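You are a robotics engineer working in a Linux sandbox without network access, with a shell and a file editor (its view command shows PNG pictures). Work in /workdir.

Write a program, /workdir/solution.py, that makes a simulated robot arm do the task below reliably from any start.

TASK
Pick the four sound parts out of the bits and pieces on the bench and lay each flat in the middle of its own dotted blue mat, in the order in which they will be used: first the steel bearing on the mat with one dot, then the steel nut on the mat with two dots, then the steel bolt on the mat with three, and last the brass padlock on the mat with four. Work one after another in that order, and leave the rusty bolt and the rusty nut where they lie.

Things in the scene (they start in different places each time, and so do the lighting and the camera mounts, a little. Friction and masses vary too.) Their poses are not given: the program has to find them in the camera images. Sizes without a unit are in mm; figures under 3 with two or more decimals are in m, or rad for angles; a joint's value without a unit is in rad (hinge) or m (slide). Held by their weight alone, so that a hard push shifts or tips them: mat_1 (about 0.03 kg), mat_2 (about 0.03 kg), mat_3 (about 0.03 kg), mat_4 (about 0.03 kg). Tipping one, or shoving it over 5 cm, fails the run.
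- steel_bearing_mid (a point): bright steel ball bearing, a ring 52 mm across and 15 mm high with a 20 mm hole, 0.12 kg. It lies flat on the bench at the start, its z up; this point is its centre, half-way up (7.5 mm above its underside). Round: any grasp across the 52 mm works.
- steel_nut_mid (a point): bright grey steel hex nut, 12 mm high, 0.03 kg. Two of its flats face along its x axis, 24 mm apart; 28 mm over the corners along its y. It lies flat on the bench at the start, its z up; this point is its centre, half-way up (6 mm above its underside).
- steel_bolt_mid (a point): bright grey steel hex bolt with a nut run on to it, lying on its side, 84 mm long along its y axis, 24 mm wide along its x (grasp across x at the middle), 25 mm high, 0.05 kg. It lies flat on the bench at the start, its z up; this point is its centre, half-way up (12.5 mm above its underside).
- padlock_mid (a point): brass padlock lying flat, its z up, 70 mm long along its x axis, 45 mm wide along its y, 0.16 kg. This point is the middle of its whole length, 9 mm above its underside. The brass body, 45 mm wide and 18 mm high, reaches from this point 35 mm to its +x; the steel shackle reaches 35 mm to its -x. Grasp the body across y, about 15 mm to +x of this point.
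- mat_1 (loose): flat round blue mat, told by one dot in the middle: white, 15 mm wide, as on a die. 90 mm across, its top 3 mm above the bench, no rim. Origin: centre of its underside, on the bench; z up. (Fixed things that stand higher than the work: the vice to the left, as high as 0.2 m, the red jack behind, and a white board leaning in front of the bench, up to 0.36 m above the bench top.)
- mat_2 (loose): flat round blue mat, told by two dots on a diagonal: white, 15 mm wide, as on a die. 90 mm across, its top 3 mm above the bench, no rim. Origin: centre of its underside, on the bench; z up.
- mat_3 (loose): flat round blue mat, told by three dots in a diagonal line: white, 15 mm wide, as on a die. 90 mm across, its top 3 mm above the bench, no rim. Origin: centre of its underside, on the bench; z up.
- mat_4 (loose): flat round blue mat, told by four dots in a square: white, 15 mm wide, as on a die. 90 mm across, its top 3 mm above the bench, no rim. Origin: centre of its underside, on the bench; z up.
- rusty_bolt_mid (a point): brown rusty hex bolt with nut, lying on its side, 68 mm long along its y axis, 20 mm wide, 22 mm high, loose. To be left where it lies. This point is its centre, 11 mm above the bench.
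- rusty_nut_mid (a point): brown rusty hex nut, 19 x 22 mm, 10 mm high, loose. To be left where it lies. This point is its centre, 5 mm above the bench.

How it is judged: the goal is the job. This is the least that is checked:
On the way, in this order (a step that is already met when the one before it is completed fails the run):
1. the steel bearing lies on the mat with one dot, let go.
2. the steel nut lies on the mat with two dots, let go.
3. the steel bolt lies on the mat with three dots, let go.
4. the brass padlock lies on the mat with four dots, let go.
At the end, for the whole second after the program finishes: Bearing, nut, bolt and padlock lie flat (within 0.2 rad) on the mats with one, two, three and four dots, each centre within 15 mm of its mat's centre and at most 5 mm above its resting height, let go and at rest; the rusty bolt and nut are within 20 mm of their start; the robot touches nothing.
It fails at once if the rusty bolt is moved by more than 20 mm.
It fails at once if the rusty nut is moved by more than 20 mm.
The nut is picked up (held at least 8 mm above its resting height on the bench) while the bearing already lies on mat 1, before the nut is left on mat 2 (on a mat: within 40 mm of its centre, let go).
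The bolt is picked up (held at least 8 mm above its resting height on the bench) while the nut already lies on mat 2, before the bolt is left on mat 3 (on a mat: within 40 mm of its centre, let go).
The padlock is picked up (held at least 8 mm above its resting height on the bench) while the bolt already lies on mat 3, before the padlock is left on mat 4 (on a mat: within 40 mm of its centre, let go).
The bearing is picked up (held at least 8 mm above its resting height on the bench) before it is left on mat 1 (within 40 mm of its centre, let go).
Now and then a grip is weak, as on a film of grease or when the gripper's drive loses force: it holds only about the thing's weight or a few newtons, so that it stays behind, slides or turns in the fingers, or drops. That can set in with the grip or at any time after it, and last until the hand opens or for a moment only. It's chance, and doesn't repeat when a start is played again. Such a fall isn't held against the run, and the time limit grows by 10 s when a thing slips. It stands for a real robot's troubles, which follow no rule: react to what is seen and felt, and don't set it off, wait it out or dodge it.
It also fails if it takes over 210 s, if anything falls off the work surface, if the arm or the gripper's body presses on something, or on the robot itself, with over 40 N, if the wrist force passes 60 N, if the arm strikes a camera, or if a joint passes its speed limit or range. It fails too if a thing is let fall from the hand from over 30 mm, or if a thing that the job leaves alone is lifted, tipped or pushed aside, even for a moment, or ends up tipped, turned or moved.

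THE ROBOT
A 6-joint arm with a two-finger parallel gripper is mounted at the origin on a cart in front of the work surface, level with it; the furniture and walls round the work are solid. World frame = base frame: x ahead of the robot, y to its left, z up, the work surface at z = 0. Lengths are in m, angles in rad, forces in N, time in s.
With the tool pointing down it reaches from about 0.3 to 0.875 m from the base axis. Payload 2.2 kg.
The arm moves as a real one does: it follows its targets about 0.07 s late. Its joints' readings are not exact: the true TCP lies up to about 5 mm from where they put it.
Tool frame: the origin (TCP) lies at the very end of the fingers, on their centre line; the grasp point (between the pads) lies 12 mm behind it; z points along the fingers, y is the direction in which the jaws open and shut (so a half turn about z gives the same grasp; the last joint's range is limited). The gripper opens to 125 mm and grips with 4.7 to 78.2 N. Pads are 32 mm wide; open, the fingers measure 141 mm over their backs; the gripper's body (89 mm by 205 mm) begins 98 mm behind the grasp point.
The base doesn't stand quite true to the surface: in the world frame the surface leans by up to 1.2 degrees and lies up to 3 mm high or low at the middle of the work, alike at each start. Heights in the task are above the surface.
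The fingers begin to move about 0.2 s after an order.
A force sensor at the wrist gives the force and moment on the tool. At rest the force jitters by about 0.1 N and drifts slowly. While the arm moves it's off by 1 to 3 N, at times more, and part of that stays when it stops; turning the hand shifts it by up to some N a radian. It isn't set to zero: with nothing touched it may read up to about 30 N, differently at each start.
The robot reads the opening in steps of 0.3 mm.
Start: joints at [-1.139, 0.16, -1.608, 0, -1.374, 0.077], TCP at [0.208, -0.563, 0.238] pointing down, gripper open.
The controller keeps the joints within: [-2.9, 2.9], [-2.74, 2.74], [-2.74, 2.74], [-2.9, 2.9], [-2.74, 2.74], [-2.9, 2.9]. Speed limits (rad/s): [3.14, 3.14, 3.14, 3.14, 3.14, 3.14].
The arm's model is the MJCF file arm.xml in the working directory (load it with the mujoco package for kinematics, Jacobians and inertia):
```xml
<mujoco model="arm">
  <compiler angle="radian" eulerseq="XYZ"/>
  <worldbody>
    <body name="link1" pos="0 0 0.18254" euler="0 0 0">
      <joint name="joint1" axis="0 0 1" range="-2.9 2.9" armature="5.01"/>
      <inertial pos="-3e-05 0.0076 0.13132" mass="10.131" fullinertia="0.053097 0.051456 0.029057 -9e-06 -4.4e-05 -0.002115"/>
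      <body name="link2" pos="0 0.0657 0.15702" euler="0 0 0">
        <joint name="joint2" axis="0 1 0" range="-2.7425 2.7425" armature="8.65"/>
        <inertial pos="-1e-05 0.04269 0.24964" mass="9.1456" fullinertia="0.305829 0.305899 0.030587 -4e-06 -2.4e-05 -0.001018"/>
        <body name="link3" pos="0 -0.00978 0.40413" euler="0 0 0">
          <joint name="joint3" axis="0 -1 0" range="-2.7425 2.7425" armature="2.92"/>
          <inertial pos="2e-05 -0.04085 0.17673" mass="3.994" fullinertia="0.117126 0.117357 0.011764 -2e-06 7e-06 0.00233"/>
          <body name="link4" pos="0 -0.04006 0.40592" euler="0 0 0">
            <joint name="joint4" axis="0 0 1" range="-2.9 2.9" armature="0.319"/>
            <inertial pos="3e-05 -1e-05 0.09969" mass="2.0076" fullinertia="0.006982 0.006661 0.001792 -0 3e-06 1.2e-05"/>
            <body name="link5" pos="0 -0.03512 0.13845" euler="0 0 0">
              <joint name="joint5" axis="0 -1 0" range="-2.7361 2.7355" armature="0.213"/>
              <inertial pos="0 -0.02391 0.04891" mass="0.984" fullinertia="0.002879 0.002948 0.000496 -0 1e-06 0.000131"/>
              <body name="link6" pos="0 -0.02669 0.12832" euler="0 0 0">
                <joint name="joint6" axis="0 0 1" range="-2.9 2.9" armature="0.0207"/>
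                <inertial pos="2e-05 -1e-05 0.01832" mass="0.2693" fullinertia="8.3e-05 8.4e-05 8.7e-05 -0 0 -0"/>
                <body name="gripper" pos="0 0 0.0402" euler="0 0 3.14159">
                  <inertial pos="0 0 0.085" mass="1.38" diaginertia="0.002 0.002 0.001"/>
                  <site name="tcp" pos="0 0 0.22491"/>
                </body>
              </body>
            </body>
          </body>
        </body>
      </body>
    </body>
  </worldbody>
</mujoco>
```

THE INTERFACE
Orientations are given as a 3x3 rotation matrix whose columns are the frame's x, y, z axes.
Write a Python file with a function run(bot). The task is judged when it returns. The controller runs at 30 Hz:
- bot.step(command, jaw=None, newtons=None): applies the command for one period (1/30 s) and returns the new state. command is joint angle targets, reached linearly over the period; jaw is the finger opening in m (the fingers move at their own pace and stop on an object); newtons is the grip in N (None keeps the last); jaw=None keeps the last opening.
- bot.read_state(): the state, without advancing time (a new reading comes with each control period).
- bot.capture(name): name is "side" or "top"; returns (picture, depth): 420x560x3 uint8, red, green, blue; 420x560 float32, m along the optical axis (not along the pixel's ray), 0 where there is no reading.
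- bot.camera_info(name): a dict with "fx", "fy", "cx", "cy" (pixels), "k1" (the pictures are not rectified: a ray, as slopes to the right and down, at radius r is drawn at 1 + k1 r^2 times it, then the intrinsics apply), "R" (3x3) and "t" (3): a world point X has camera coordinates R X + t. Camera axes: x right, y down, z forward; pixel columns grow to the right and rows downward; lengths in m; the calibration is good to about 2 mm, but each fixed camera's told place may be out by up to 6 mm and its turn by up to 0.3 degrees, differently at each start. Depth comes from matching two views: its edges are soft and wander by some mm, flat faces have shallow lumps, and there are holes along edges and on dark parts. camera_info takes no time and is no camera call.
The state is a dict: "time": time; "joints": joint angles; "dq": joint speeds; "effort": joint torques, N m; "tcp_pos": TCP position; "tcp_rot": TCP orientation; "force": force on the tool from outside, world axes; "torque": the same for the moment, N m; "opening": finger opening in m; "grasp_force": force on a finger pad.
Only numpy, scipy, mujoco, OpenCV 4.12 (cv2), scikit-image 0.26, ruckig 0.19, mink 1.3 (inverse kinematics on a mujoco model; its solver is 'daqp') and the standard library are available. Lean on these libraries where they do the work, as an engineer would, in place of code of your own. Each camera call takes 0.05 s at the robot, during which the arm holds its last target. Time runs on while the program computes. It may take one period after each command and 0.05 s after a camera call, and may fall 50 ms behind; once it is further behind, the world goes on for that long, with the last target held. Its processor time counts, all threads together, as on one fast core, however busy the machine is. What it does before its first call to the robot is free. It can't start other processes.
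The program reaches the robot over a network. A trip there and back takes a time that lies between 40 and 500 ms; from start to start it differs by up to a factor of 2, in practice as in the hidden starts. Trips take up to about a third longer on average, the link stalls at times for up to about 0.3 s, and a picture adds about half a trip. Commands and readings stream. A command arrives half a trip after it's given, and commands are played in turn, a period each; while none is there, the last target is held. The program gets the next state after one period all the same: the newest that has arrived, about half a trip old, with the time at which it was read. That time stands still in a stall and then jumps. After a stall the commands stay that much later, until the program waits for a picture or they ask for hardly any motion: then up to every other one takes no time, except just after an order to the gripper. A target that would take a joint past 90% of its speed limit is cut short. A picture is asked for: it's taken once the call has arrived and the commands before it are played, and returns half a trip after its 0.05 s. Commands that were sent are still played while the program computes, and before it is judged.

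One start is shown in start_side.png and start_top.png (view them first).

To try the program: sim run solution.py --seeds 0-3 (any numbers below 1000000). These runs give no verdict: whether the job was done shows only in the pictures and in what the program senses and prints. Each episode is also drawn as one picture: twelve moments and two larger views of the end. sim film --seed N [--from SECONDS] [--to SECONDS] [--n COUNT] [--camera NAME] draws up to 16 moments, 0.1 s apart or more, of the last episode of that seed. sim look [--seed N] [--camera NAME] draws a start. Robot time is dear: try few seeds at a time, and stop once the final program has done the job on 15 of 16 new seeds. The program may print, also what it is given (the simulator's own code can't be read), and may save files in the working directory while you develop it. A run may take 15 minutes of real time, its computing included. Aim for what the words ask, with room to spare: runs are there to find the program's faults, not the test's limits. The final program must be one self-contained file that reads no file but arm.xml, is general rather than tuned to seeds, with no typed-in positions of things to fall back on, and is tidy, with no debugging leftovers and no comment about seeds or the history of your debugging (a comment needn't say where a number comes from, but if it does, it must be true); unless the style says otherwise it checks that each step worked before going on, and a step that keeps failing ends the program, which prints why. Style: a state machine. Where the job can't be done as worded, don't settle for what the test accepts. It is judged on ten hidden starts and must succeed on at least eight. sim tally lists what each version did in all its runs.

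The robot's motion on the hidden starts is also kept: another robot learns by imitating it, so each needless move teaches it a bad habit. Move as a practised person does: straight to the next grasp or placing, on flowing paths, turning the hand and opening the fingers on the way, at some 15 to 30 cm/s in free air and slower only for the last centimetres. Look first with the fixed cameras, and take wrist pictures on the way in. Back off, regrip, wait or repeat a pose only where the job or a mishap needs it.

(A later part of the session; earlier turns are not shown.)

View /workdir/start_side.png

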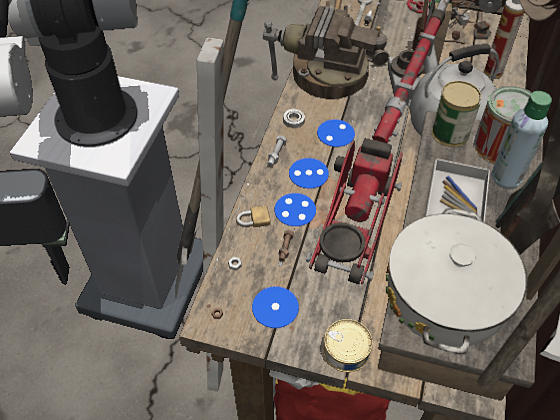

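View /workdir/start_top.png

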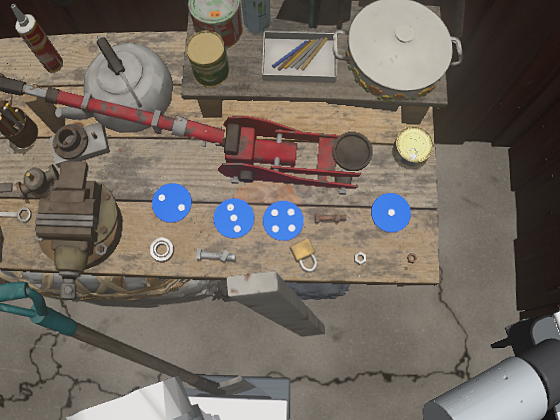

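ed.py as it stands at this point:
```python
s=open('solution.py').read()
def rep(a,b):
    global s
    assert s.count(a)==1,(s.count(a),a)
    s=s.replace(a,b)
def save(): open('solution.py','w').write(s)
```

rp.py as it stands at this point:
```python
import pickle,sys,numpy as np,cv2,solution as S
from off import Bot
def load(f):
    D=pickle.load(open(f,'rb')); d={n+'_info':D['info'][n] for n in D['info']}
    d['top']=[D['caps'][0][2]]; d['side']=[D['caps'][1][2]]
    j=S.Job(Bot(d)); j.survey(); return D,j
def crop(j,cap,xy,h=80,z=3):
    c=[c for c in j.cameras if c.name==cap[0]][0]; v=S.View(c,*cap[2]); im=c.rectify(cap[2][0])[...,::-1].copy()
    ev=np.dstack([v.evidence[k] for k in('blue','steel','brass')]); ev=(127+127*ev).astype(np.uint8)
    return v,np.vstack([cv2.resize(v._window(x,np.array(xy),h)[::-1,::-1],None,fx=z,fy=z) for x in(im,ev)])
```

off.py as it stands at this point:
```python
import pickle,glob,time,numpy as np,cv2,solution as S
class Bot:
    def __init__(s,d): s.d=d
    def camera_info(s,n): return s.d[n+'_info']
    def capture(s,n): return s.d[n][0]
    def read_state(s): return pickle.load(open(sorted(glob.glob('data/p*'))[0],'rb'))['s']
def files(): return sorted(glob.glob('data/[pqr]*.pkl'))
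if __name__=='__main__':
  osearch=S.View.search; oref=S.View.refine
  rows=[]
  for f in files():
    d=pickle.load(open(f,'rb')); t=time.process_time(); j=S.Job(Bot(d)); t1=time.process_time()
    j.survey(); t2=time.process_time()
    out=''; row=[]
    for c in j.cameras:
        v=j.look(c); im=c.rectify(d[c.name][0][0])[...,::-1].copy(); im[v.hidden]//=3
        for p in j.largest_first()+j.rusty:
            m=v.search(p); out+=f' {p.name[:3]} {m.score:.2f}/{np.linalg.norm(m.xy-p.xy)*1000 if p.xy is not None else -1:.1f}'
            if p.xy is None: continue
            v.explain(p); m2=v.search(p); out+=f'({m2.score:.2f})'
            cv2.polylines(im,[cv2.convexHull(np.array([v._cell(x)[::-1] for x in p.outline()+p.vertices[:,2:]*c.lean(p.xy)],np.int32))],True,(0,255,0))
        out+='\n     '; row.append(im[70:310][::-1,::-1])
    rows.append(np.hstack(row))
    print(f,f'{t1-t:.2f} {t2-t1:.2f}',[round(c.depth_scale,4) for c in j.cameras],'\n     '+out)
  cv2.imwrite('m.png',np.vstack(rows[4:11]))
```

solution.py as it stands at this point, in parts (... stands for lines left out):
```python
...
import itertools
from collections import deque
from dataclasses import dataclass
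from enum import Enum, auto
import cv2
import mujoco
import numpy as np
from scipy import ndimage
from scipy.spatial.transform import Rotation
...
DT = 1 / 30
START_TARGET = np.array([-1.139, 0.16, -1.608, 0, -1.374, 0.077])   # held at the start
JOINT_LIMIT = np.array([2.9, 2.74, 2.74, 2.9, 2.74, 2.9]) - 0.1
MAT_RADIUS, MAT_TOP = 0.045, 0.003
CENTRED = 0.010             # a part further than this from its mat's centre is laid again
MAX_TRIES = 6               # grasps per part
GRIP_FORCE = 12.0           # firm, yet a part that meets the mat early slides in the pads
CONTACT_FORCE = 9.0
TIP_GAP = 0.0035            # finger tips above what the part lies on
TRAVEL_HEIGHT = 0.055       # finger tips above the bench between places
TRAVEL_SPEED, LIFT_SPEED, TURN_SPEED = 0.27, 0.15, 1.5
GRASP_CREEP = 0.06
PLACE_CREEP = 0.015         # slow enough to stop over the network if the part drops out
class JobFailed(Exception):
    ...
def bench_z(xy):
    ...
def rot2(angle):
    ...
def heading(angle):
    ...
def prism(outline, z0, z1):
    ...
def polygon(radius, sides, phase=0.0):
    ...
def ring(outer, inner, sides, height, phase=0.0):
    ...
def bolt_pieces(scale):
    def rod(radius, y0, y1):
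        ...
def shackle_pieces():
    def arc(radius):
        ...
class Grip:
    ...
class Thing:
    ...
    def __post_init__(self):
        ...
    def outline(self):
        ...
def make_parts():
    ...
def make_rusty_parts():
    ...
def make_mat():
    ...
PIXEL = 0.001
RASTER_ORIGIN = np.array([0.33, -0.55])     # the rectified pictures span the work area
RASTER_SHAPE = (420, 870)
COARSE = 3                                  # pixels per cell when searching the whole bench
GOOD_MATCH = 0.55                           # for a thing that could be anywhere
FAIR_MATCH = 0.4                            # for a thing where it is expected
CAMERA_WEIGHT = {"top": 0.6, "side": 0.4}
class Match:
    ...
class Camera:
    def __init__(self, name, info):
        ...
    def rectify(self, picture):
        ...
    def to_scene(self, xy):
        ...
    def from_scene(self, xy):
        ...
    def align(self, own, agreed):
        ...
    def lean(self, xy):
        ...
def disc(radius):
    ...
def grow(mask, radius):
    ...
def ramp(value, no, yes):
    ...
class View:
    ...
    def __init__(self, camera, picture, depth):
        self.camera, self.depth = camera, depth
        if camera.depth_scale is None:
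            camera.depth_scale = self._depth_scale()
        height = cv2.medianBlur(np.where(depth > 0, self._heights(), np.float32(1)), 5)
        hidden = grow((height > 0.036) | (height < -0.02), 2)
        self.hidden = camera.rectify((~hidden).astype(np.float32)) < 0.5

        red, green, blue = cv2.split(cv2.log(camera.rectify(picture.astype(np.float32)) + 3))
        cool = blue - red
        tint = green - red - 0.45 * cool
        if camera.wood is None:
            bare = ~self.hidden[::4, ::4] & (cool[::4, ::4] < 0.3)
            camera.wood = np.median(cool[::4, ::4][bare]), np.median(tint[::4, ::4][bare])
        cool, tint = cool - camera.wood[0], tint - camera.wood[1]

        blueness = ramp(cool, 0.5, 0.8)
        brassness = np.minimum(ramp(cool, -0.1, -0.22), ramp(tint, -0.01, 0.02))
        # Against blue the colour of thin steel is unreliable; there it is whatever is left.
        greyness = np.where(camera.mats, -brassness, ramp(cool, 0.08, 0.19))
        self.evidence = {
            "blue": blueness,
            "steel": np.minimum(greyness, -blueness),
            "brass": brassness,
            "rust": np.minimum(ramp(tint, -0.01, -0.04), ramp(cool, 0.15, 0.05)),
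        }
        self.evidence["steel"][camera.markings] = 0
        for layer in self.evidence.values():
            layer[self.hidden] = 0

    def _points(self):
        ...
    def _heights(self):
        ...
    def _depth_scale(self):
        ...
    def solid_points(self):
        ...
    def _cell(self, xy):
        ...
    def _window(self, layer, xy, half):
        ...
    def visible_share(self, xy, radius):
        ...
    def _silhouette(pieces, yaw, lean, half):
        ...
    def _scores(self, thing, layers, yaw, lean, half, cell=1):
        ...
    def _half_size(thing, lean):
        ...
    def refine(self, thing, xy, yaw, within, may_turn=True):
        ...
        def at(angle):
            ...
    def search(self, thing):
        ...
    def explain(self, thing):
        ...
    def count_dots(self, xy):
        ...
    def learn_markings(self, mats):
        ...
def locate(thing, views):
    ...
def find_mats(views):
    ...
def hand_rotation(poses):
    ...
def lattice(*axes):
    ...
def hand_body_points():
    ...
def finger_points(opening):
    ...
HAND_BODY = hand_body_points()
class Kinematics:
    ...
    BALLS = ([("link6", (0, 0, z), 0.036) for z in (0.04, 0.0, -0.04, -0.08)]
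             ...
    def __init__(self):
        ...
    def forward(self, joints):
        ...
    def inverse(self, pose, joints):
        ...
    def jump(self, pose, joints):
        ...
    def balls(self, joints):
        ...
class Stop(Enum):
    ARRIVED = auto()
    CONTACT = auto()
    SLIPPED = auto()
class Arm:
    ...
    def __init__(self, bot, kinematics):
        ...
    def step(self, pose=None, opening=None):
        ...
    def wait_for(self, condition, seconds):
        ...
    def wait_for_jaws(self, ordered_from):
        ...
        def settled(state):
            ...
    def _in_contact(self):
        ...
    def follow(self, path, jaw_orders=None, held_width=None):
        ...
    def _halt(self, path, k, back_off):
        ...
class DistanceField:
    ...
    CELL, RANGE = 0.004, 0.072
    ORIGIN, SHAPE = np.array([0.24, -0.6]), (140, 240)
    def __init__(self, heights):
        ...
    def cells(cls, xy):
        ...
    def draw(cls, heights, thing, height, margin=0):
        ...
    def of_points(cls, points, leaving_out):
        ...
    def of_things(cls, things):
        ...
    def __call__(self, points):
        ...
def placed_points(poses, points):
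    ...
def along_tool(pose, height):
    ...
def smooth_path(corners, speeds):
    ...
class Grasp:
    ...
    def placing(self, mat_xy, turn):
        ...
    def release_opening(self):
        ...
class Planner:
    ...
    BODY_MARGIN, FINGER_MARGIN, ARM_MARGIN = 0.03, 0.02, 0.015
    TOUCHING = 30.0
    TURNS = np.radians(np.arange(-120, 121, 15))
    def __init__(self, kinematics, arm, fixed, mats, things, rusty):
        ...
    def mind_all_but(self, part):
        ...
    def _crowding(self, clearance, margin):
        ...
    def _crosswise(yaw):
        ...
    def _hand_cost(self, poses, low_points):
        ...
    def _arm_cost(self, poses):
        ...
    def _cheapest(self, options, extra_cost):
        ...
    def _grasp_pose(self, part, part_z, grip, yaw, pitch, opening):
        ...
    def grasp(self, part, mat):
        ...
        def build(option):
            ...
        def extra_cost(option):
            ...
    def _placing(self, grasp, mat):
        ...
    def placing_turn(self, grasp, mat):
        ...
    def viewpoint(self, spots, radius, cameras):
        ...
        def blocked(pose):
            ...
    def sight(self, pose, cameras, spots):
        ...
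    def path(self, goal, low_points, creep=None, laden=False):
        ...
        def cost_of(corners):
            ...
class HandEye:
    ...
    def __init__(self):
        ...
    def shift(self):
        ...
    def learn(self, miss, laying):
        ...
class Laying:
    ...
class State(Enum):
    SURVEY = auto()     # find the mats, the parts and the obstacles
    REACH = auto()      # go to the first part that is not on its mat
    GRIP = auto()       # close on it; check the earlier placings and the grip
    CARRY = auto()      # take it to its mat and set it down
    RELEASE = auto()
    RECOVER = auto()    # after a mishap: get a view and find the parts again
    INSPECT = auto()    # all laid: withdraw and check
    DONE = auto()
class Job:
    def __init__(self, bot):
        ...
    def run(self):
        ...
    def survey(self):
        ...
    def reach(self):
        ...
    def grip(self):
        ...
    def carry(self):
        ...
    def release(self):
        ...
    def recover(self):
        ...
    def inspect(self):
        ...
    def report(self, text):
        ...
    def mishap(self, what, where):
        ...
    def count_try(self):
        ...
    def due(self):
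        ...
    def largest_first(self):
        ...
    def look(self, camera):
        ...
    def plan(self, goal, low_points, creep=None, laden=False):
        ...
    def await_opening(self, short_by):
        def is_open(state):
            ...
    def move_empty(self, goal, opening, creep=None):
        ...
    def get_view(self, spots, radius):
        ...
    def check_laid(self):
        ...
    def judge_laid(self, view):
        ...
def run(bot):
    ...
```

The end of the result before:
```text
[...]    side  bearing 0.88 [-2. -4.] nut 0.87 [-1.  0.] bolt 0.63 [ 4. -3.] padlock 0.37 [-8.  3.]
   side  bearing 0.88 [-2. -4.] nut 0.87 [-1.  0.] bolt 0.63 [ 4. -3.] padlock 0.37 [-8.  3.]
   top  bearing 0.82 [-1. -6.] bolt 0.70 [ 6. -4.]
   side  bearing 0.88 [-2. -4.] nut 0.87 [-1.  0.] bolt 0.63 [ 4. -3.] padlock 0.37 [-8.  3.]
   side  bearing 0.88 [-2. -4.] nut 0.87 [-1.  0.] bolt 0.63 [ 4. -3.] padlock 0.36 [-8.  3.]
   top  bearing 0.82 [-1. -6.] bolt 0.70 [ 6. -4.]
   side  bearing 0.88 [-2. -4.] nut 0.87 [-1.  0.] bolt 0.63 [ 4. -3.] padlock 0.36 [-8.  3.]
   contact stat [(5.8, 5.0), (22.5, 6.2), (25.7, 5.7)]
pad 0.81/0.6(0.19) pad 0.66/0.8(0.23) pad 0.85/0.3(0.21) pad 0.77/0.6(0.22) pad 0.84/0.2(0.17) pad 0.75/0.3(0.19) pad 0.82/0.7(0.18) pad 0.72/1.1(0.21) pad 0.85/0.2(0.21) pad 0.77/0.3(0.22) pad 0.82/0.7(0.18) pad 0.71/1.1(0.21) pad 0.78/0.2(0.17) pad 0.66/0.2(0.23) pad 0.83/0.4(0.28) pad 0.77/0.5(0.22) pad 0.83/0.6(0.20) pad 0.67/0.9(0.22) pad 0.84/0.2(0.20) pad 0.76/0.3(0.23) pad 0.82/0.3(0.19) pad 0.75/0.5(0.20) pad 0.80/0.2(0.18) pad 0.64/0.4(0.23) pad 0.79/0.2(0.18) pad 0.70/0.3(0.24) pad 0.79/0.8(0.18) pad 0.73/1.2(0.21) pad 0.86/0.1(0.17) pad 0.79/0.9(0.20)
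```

```bash
cd /workdir; python - <<'E'
from ed import *
rep('''        brassness = np.minimum(ramp(cool, -0.1, -0.22), ramp(tint, -0.01, 0.02))
        # Against blue the colour of thin steel is unreliable; there it is whatever is left.
''','''        # On a mat there is no wood to rule out: what is warm is brass, and the rest is steel.
        brassness = np.where(camera.mats, ramp(cool, 0.04, -0.08),
                             np.minimum(ramp(cool, -0.08, -0.2), ramp(tint, -0.01, 0.02)))
''')
save()
E
python - <<'E'
from rp import *
import glob
ims=[]
for f in sorted(glob.glob('logs/*')):
    D,j=load(f); p=j.parts[3]; m=j.mat_of[p]
    for cap in D['caps'][-2:]:
        v,im=crop(j,cap,m.xy,60,3)
        if v.visible_share(m.xy,p.radius+.008)>.85:
            r=max((v.refine(p,m.xy,a,.02) for a in np.arange(0,3.1,.5)),key=lambda r:r.score); print(f,cap[0],r.score,((r.xy-m.xy)*1e3).round()); ims.append(im)
cv2.imwrite('m.png',np.hstack(ims))
E
OMP_NUM_THREADS=1 python off.py | grep -v data | grep -o 'pad [^ ]*' | xargs
```

View /workdir/m.png

```text
logs/26799_1788.pkl side 0.09959694743156433 [ 20. -14.]
logs/26799_1788.pkl side 0.6752310991287231 [-1.  1.]
logs/26825_1790.pkl side 0.07594679296016693 [14. 12.]
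logs/26825_1790.pkl side 0.6951247453689575 [-1. -1.]
logs/26877_1786.pkl top 0.6290487051010132 [1. 0.]
logs/26877_1786.pkl side 0.6068581342697144 [2. 0.]
logs/26905_1787.pkl side 0.3795933127403259 [-9.  3.]
pad 0.78/0.6(0.19) pad 0.67/0.8(0.23) pad 0.85/0.3(0.23) pad 0.78/0.6(0.22) pad 0.84/0.2(0.18) pad 0.76/0.3(0.19) pad 0.80/0.7(0.18) pad 0.72/1.1(0.21) pad 0.85/0.2(0.23) pad 0.78/0.3(0.22) pad 0.80/0.7(0.18) pad 0.71/1.1(0.21) pad 0.75/0.5(0.17) pad 0.68/0.7(0.23) pad 0.84/0.4(0.29) pad 0.78/0.5(0.22) pad 0.82/0.6(0.21) pad 0.70/0.9(0.22) pad 0.84/0.2(0.19) pad 0.77/0.3(0.23) pad 0.81/0.3(0.19) pad 0.76/0.5(0.20) pad 0.78/0.2(0.18) pad 0.65/1.3(0.23) pad 0.76/0.2(0.19) pad 0.72/0.3(0.23) pad 0.78/0.8(0.17) pad 0.74/1.2(0.22) pad 0.86/0.1(0.18) pad 0.80/0.9(0.20)
```

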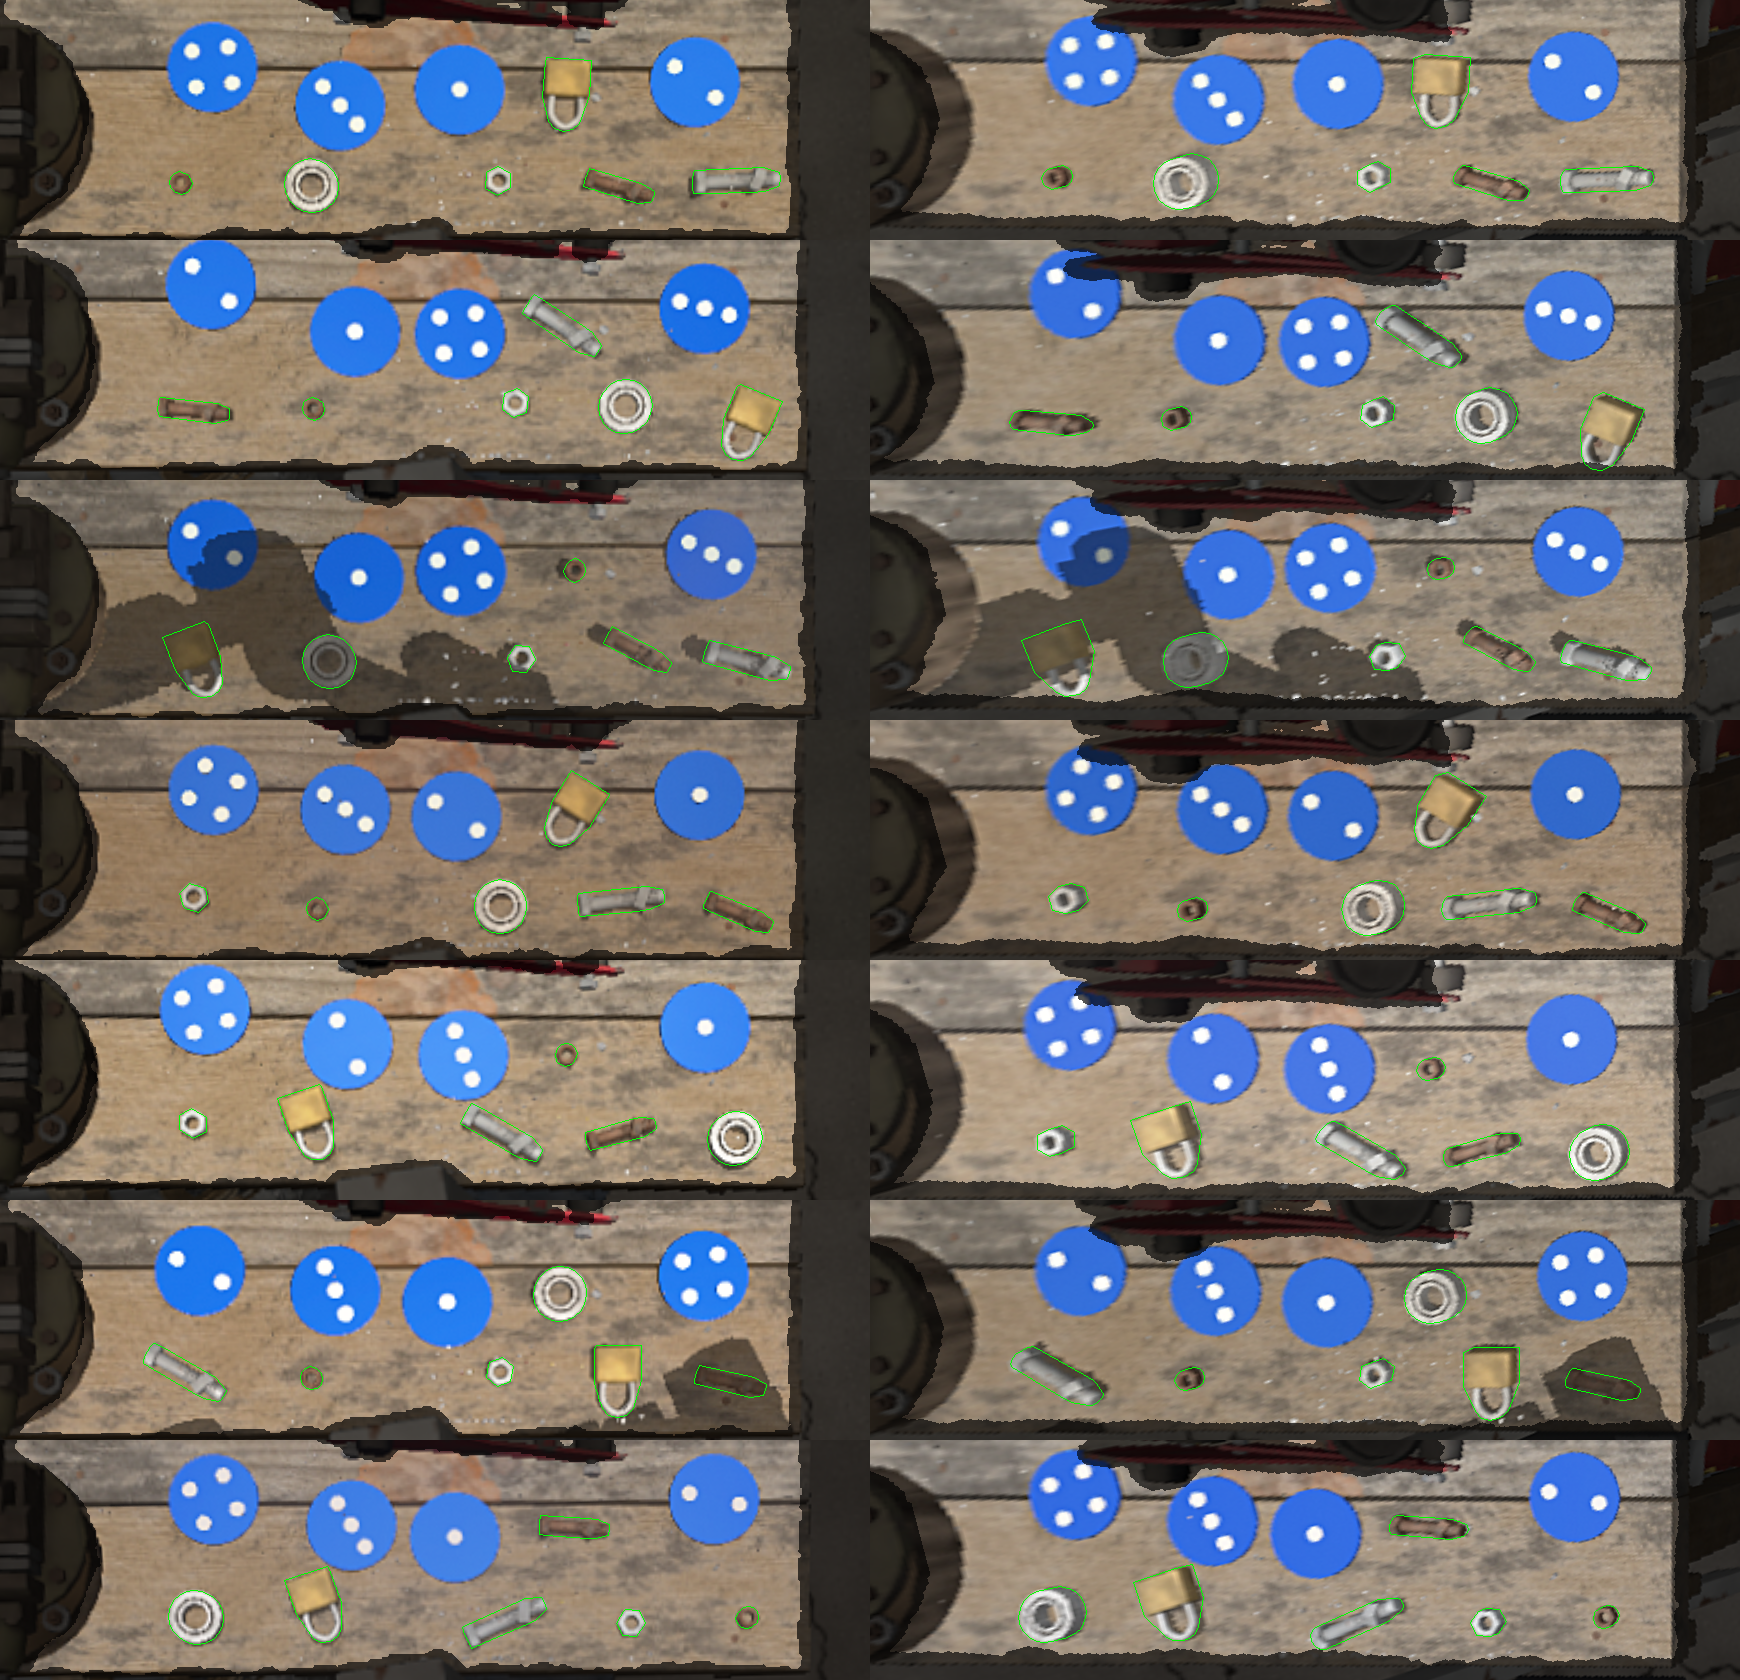

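```bash
cd /workdir; python - <<'E'
from rp import *
D,j=load('logs/26905_1787.pkl'); p=j.parts[3]; m=j.mat_of[p]
v,im=crop(j,D['caps'][-1],m.xy,60,4); r=v.refine(p,m.xy,np.radians(263),.02); print(r,r.xy-m.xy, v.search(p)); cv2.imwrite('m.png',im)
E
```

View /workdir/m.png

```text
Match(score=0.6082337498664856, xy=array([ 0.54304765, -0.02484588]), yaw=np.float64(4.625122517784973)) [-0.00315235  0.00195412] Match(score=0.6084691286087036, xy=array([ 0.54404226, -0.0278555 ]), yaw=np.float64(4.642575810304916))
```

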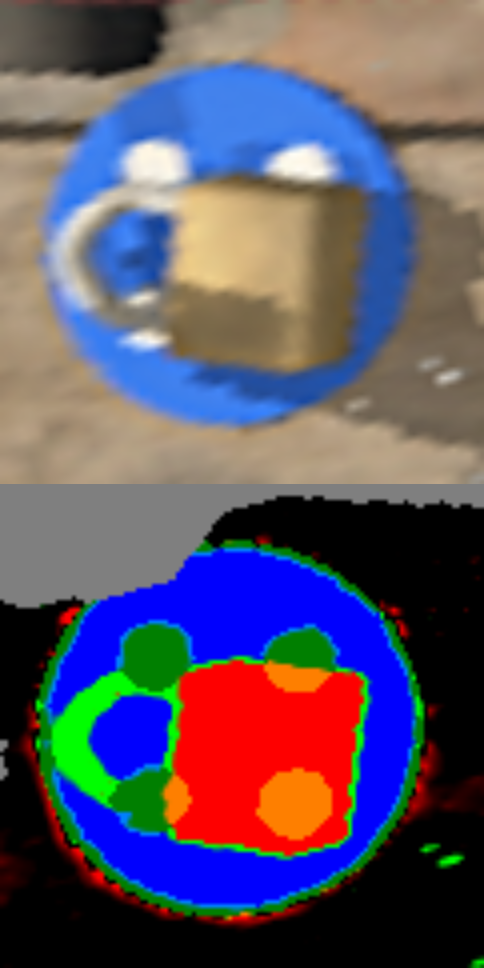

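```bash
cd /workdir; python mkdev.py; mkdir -p old; mv logs/* old/; sim run dev.py --seeds 17,23,100-103 | cut -c1-150
```

```text
seed 17: ran (37.43 s, 1.23 s of it while the program computed)
  peaks (forces smoothed over 0.04 s; joint_speed as a share of its limit): {'wrist_N': 7.93, 'joint_speed': 0.39}
  printed:
       4.9 bearing at [ 0.452 -0.184] yaw 0 hand [-15.   0.] c0.0 width 0.0510 F 12.0 shift [0. 0.]
       5.8 s  the bearing slipped out
       9.9 bearing at [ 0.451 -0.187] yaw 0 hand [-15.   0.] c0.0 width 0.0510 F 12.0 shift [0. 0.]
      12.7 s  laid the bearing
          judge bearing side score 0.85 vis 1.00 miss [-2.5 -2.7]
      16.4 s  the bearing is 3.7 mm off centre
       17.2 nut at [0.461 0.12 ] yaw 45 hand [75.  0.] c0.0 width 0.0243 F 12.0 shift [0.4 2.5]
      19.9 s  laid the nut
          judge nut top score 0.73 vis 1.00 miss [-2.6 -1. ]
      23.0 s  the nut is 2.8 mm off centre
       23.7 bolt at [ 0.458 -0.304] yaw 7 hand [-83.   0.] c0.0 width 0.0233 F 11.9 shift [2.8 2.7]
      27.0 s  laid the bolt
       30.5 padlock at [ 0.544 -0.254] yaw 328 hand [-32.   0.] c1.2 width 0.0448 F 12.0 shift [2.8 2.7]
      33.9 s  laid the padlock
          judge bolt side score 0.75 vis 0.96 miss [-0.5  1.3]
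      35.4 s  the bolt is 1.4 mm off centre
          judge padlock side score 0.63 vis 0.88 miss [2.6 0.3]
      35.4 s  the padlock is 2.6 mm off centre
      35.4 s  all four parts lie on their mats
    logs/27269_2003.pkl
seed 23: ran (31.71 s, 0.82 s of it while the program computed)
  peaks (forces smoothed over 0.04 s; joint_speed as a share of its limit): {'wrist_N': 4.82, 'joint_speed': 0.51}
  printed:
       5.2 bearing at [ 0.455 -0.193] yaw 0 hand [-30.   0.] c0.0 width 0.0513 F 12.0 shift [0. 0.]
       7.3 s  laid the bearing
          judge bearing side score 0.88 vis 1.00 miss [-2.4 -4.3]
       9.9 s  the bearing is 5.0 mm off centre
       10.7 nut at [0.462 0.003] yaw 19 hand [49.  0.] c0.0 width 0.0236 F 12.0 shift [0.3 3.7]
      12.8 s  laid the nut
          judge nut top score 0.70 vis 1.00 miss [1.3 0.4]
      16.6 s  the nut is 1.4 mm off centre
       17.3 bolt at [ 0.461 -0.305] yaw 349 hand [79.  0.] c0.0 width 0.0233 F 11.9 shift [-0.5  3.8]
      20.3 s  laid the bolt
          judge bolt side score 0.63 vis 1.00 miss [ 2.5 -0.6]
      24.2 s  the bolt is 2.5 mm off centre
       24.9 padlock at [0.462 0.126] yaw -8 hand [82.  0.] c2.5 width 0.0685 F 12.0 shift [-2.1  4. ]
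      28.1 s  laid the padlock
          judge padlock side score 0.63 vis 0.97 miss [-2.1  2.9]
      29.6 s  the padlock is 3.6 mm off centre
      29.6 s  all four parts lie on their mats
    logs/27255_2004.pkl
seed 100: ran (31.08 s, 0.9 s of it while the program computed)
  peaks (forces smoothed over 0.04 s; joint_speed as a share of its limit): {'wrist_N': 3.99, 'joint_speed': 0.53}
  printed:
       4.7 bearing at [ 0.464 -0.421] yaw 0 hand [-15.   0.] c0.0 width 0.0513 F 12.0 shift [0. 0.]
       8.2 s  laid the bearing
          judge bearing side score 0.87 vis 1.00 miss [-0.5 -7.7]
      10.2 s  the bearing is 7.7 mm off centre
       11.0 nut at [ 0.466 -0.006] yaw 23 hand [-7.  0.] c0.0 width 0.0239 F 12.0 shift [1.6 5.8]
      13.3 s  laid the nut
       16.4 bolt at [ 0.546 -0.258] yaw 345 hand [-15.   0.] c2.5 width 0.0835 F 12.0 shift [1.6 5.8]
      19.2 s  laid the bolt
          judge nut side score 0.72 vis 1.00 miss [-2.4 -2.3]
      23.0 s  the nut is 3.4 mm off centre
          judge bolt side score 0.74 vis 1.00 miss [-2.6 -3.6]
      23.0 s  the bolt is 4.4 mm off centre
       23.8 padlock at [0.464 0.119] yaw 4 hand [94.  0.] c2.5 width 0.0688 F 12.0 shift [-0.1  8. ]
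      26.4 s  laid the padlock
          judge padlock side score 0.56 vis 0.85 miss [0.5 0.1]
      29.1 s  the padlock is 0.5 mm off centre
      29.1 s  all four parts lie on their mats
    logs/27257_2007.pkl
seed 101: ran (35.96 s, 1.07 s of it while the program computed)
  peaks (forces smoothed over 0.04 s; joint_speed as a share of its limit): {'wrist_N': 7.69, 'joint_speed': 0.59}
  printed:
       7.0 bearing at [0.469 0.121] yaw 0 hand [-120.    0.] c0.0 width 0.0510 F 12.0 shift [0. 0.]
      10.8 s  laid the bearing
          judge bearing side score 0.82 vis 1.00 miss [ 2.5 -4.7]
      13.4 s  the bearing is 5.3 mm off centre
       14.3 nut at [ 0.461 -0.309] yaw 11 hand [-139.    0.] c0.0 width 0.0239 F 12.0 shift [-0.9  3.5]
      17.8 s  laid the nut
          judge nut top score 0.65 vis 1.00 miss [ 5.3 -0.5]
      22.3 s  the nut is 5.3 mm off centre
       23.1 bolt at [ 0.465 -0.198] yaw 13 hand [103.  -8.] c0.0 width 0.0233 F 11.8 shift [-3.6  1.9]
      26.2 s  laid the bolt
          judge bolt side score 0.66 vis 1.00 miss [3.6 0.6]
      28.7 s  the bolt is 3.6 mm off centre
       29.6 padlock at [0.457 0.003] yaw 6 hand [6. 0.] c0.0 width 0.0448 F 12.0 shift [-4.4  2.6]
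      32.1 s  laid the padlock
          judge padlock side score 0.67 vis 0.98 miss [ 0.8 -1.7]
      33.7 s  the padlock is 1.9 mm off centre
      33.7 s  all four parts lie on their mats
    logs/27259_2008.pkl
seed 102: ran (31.47 s, 0.58 s of it while the program computed)
  peaks (forces smoothed over 0.04 s; joint_speed as a share of its limit): {'wrist_N': 3.89, 'joint_speed': 0.62}
  printed:
       4.1 bearing at [ 0.469 -0.427] yaw 0 hand [0. 0.] c0.0 width 0.0510 F 12.0 shift [0. 0.]
       7.2 s  laid the bearing
          judge bearing side score 0.88 vis 1.00 miss [ 0.6 -4.4]
       9.5 s  the bearing is 4.5 mm off centre
       10.2 nut at [ 0.467 -0.003] yaw 19 hand [49.  0.] c0.0 width 0.0236 F 12.0 shift [0.  3.5]
      12.5 s  laid the nut
          judge nut top score 0.73 vis 1.00 miss [ 1.4 -0.3]
      15.6 s  the nut is 1.4 mm off centre
       16.3 bolt at [ 0.473 -0.311] yaw 349 hand [79.  0.] c0.0 width 0.0233 F 12.0 shift [-1.   3.9]
      20.1 s  laid the bolt
          judge bolt top score 0.63 vis 1.00 miss [9.3 1.4]
      24.3 s  the bolt is 9.4 mm off centre
       25.1 padlock at [ 0.474 -0.192] yaw 34 hand [-146.    0.] c0.0 width 0.0448 F 12.0 shift [-7.8  4.2]
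      28.0 s  laid the padlock
          judge padlock side score 0.71 vis 1.00 miss [-1.4 -0.7]
      29.5 s  the padlock is 1.5 mm off centre
      29.5 s  all four parts lie on their mats
    logs/27321_2041.pkl
seed 103: ran (32.86 s, 0.72 s of it while the program computed)
  peaks (forces smoothed over 0.04 s; joint_speed as a share of its limit): {'wrist_N': 3.97, 'joint_speed': 0.62}
  printed:
       4.3 bearing at [ 0.448 -0.414] yaw 0 hand [0. 0.] c0.0 width 0.0513 F 12.0 shift [0. 0.]
       6.8 s  laid the bearing
          judge bearing side score 0.80 vis 1.00 miss [-0.5  8.3]
       9.1 s  the bearing is 8.3 mm off centre
       9.8 nut at [ 0.546 -0.237] yaw 61 hand [-29.   0.] c0.0 width 0.0236 F 12.0 shift [ 1.7 -6.3]
      12.9 s  laid the nut
          judge nut top score 0.63 vis 1.00 miss [2.3 6.4]
      17.0 s  the nut is 6.8 mm off centre
       17.6 bolt at [ 0.46  -0.172] yaw 17 hand [107.  -8.] c0.0 width 0.0233 F 11.9 shift [-3.5 -8.8]
      21.3 s  laid the bolt
          judge bolt side score 0.69 vis 1.00 miss [-5.4  3.3]
      25.0 s  the bolt is 6.3 mm off centre
       25.7 padlock at [0.462 0.008] yaw 334 hand [154.   0.] c0.0 width 0.0451 F 12.0 shift [ -1.1 -10.3]
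      29.2 s  laid the padlock
          judge padlock side score 0.68 vis 1.00 miss [-3.1 -1.1]
      30.9 s  the padlock is 3.3 mm off centre
      30.9 s  all four parts lie on their mats
    logs/27325_2044.pkl
seed 17 drawn, picture: /workdir/pics/film_27_17.png
seed 23 drawn, picture: /workdir/pics/film_27_23.png
seed 100 drawn, picture: /workdir/pics/film_27_100.png
seed 101 drawn, picture: /workdir/pics/film_27_101.png
seed 102 drawn, picture: /workdir/pics/film_27_102.png
seed 103 drawn, picture: /workdir/pics/film_27_103.png
6 run
```

```bash
cd /workdir; cat > cal.py <<'E'
from rp import *
import glob,off
sets=[]
for f in off.files(): d=pickle.load(open(f,'rb')); sets.append({n:(d[n+'_info'],d[n][0]) for n in('top','side')})
for f in glob.glob('old/*')+glob.glob('logs/*'):
    D=pickle.load(open(f,'rb')); sets.append({n:(D['info'][n],D['caps'][k][2]) for k,n in enumerate(('top','side'))})
u={}; [u.setdefault(round(s['top'][0]['t'][0],6),s) for s in sets]; sets=list(u.values()); print(len(sets))
ref={}; R={'top':[],'side':[]}
for s in sets:
    for n in R:
        c=S.Camera(n,s[n][0]); v=S.View(c,*s[n][1]); g=np.log(c.rectify(s[n][1][0].astype(np.float32)).mean(2)+3)
        ok=~S.grow(v.hidden|(v.evidence['blue']>0)|(v.evidence['brass']>0),6); g=cv2.GaussianBlur(g,(0,0),1.5)-cv2.GaussianBlur(g,(0,0),6); g=np.clip(g,-.06,.06)*ok
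        ref.setdefault('r',g); e=[]
        for c0,c1 in((110,400),(400,720)):
            m=cv2.matchTemplate(g[60:330,c0-30:c1+30],ref['r'][90:300,c0:c1],cv2.TM_CCORR); _,_,_,(a,b)=cv2.minMaxLoc(m); e.append((b-30,a-30))
        P=v._points()/1; P=c.centre+(P-c.centre)/c.depth_scale; h=P[...,2]-S.bench_z((P[...,0],P[...,1]))
        k=(abs(h)<.025)&(v.depth>0)&(P[...,0]>.42)&(P[...,0]<.76)&(P[...,1]>-.47)&(P[...,1]<.25); A=np.c_[np.ones(k.sum()),P[k][:,0]-.55,P[k][:,1]+.15]; hh=h[k]; w=np.ones(len(hh),bool)
        for _ in range(5): co=np.linalg.lstsq(A[w],hh[w],rcond=None)[0]; w=abs(A@co-hh)<.005
        R[n].append([*np.mean(e,0),*(co*1e3),*(np.array(e[1])-e[0])])
np.set_printoptions(precision=2,suppress=True,linewidth=150)
T,Sd=np.array(R['top']),np.array(R['side']); print(np.c_[T,Sd]); print(T.std(0),Sd.std(0))
print(np.corrcoef(T[:,:5].T)[:2],np.corrcoef(Sd[:,:5].T)[:2],sep='\n')
for w in(.3,.4,.5,.6,.7): print(w,(w*T[:,:2]+(1-w)*Sd[:,:2]).std(0))
pickle.dump((T,Sd),open('cal.pkl','wb'))
E
python cal.py
```

```text
17
[[  0.     0.    10.18  -0.92   0.67   0.     0.    -1.5    5.    -0.15   0.71   6.26  -1.     0.  ]
 [-10.     5.5   -1.55   1.43   2.97   0.    -1.    -3.    -4.     1.52   3.56  -0.81   0.    -2.  ]
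 [ -5.5   -6.     5.62  -2.49  -4.72  -1.     0.    -1.    -4.    -4.61  -0.08  -3.81   0.    -2.  ]
 [ -1.5   -2.    10.22  -2.86  -1.53   1.     0.    -9.     2.5    3.07  -8.43   2.64   0.    -1.  ]
 [ -6.5   -8.     4.82  -3.69  -3.57  -1.     0.    -2.5   -8.     1.02   1.27  -1.69  -1.    -2.  ]
 [-11.     1.5    0.99   1.56  -0.64   0.    -1.    -9.5   -7.    -1.07  -1.16  -1.61  -1.    -2.  ]
 [  2.     0.5    6.7   -0.8   -0.15   0.    -1.   -11.     3.    -0.02  -4.99   6.47  -2.     0.  ]
 [ -7.     5.     4.64   0.31  -0.44  -2.     0.    -6.5   -5.5   -1.96   1.2    0.33  -1.    -1.  ]
 [ -4.5   -3.     2.62   0.52  -1.97  -1.     0.     0.     4.5    3.17   2.37   1.67   0.    -1.  ]
 [ -6.5   -3.5    2.44   2.83   0.95   1.     1.   -10.5    2.5    9.22  -5.93   4.26  -1.     1.  ]
 [ -4.5   -5.     5.33   2.08  -0.51   1.     0.   -11.5   -1.     4.27  -3.46  -0.47  -1.     0.  ]
 [-11.    -3.    -2.59  -3.27  -2.38  -2.    -2.    -5.     8.     6.35  -0.9   -1.05   0.     0.  ]
 [ -2.    -3.5   -0.32   1.29  -4.53  -2.    -1.    -6.     3.5    2.    -0.26   1.22   0.    -1.  ]
 [  1.5    2.     7.88   5.6    0.76  -1.     0.    -6.   -12.5    0.68  -1.26  -4.77   0.    -3.  ]
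 [ -5.    10.    -1.09  -0.31   4.94   0.    -2.   -16.    11.    10.51   0.64   4.19  -2.     2.  ]
 [ -4.5   -1.5   -0.44   4.22  -1.48  -1.    -1.    -5.    -7.     1.62  -2.37  -3.01   0.    -2.  ]
 [ -8.   -10.5    0.34   0.    -3.76   0.    -1.    -8.5   -5.5   -5.28  -4.66   1.76  -1.    -1.  ]]
[3.86 4.96 3.92 2.5  2.5  0.98 0.78] [4.21 6.25 4.09 3.1  3.23 0.68 1.23]
[[ 1.    0.06  0.69  0.17  0.05]
 [ 0.06  1.   -0.11  0.25  0.83]]
[[ 1.   -0.26 -0.45  0.54 -0.36]
 [-0.26  1.    0.62 -0.06  0.7 ]]
0.3 [3.11 4.89]
0.4 [2.89 4.58]
0.5 [2.78 4.36]
0.6 [2.79 4.25]
0.7 [2.92 4.27]
```

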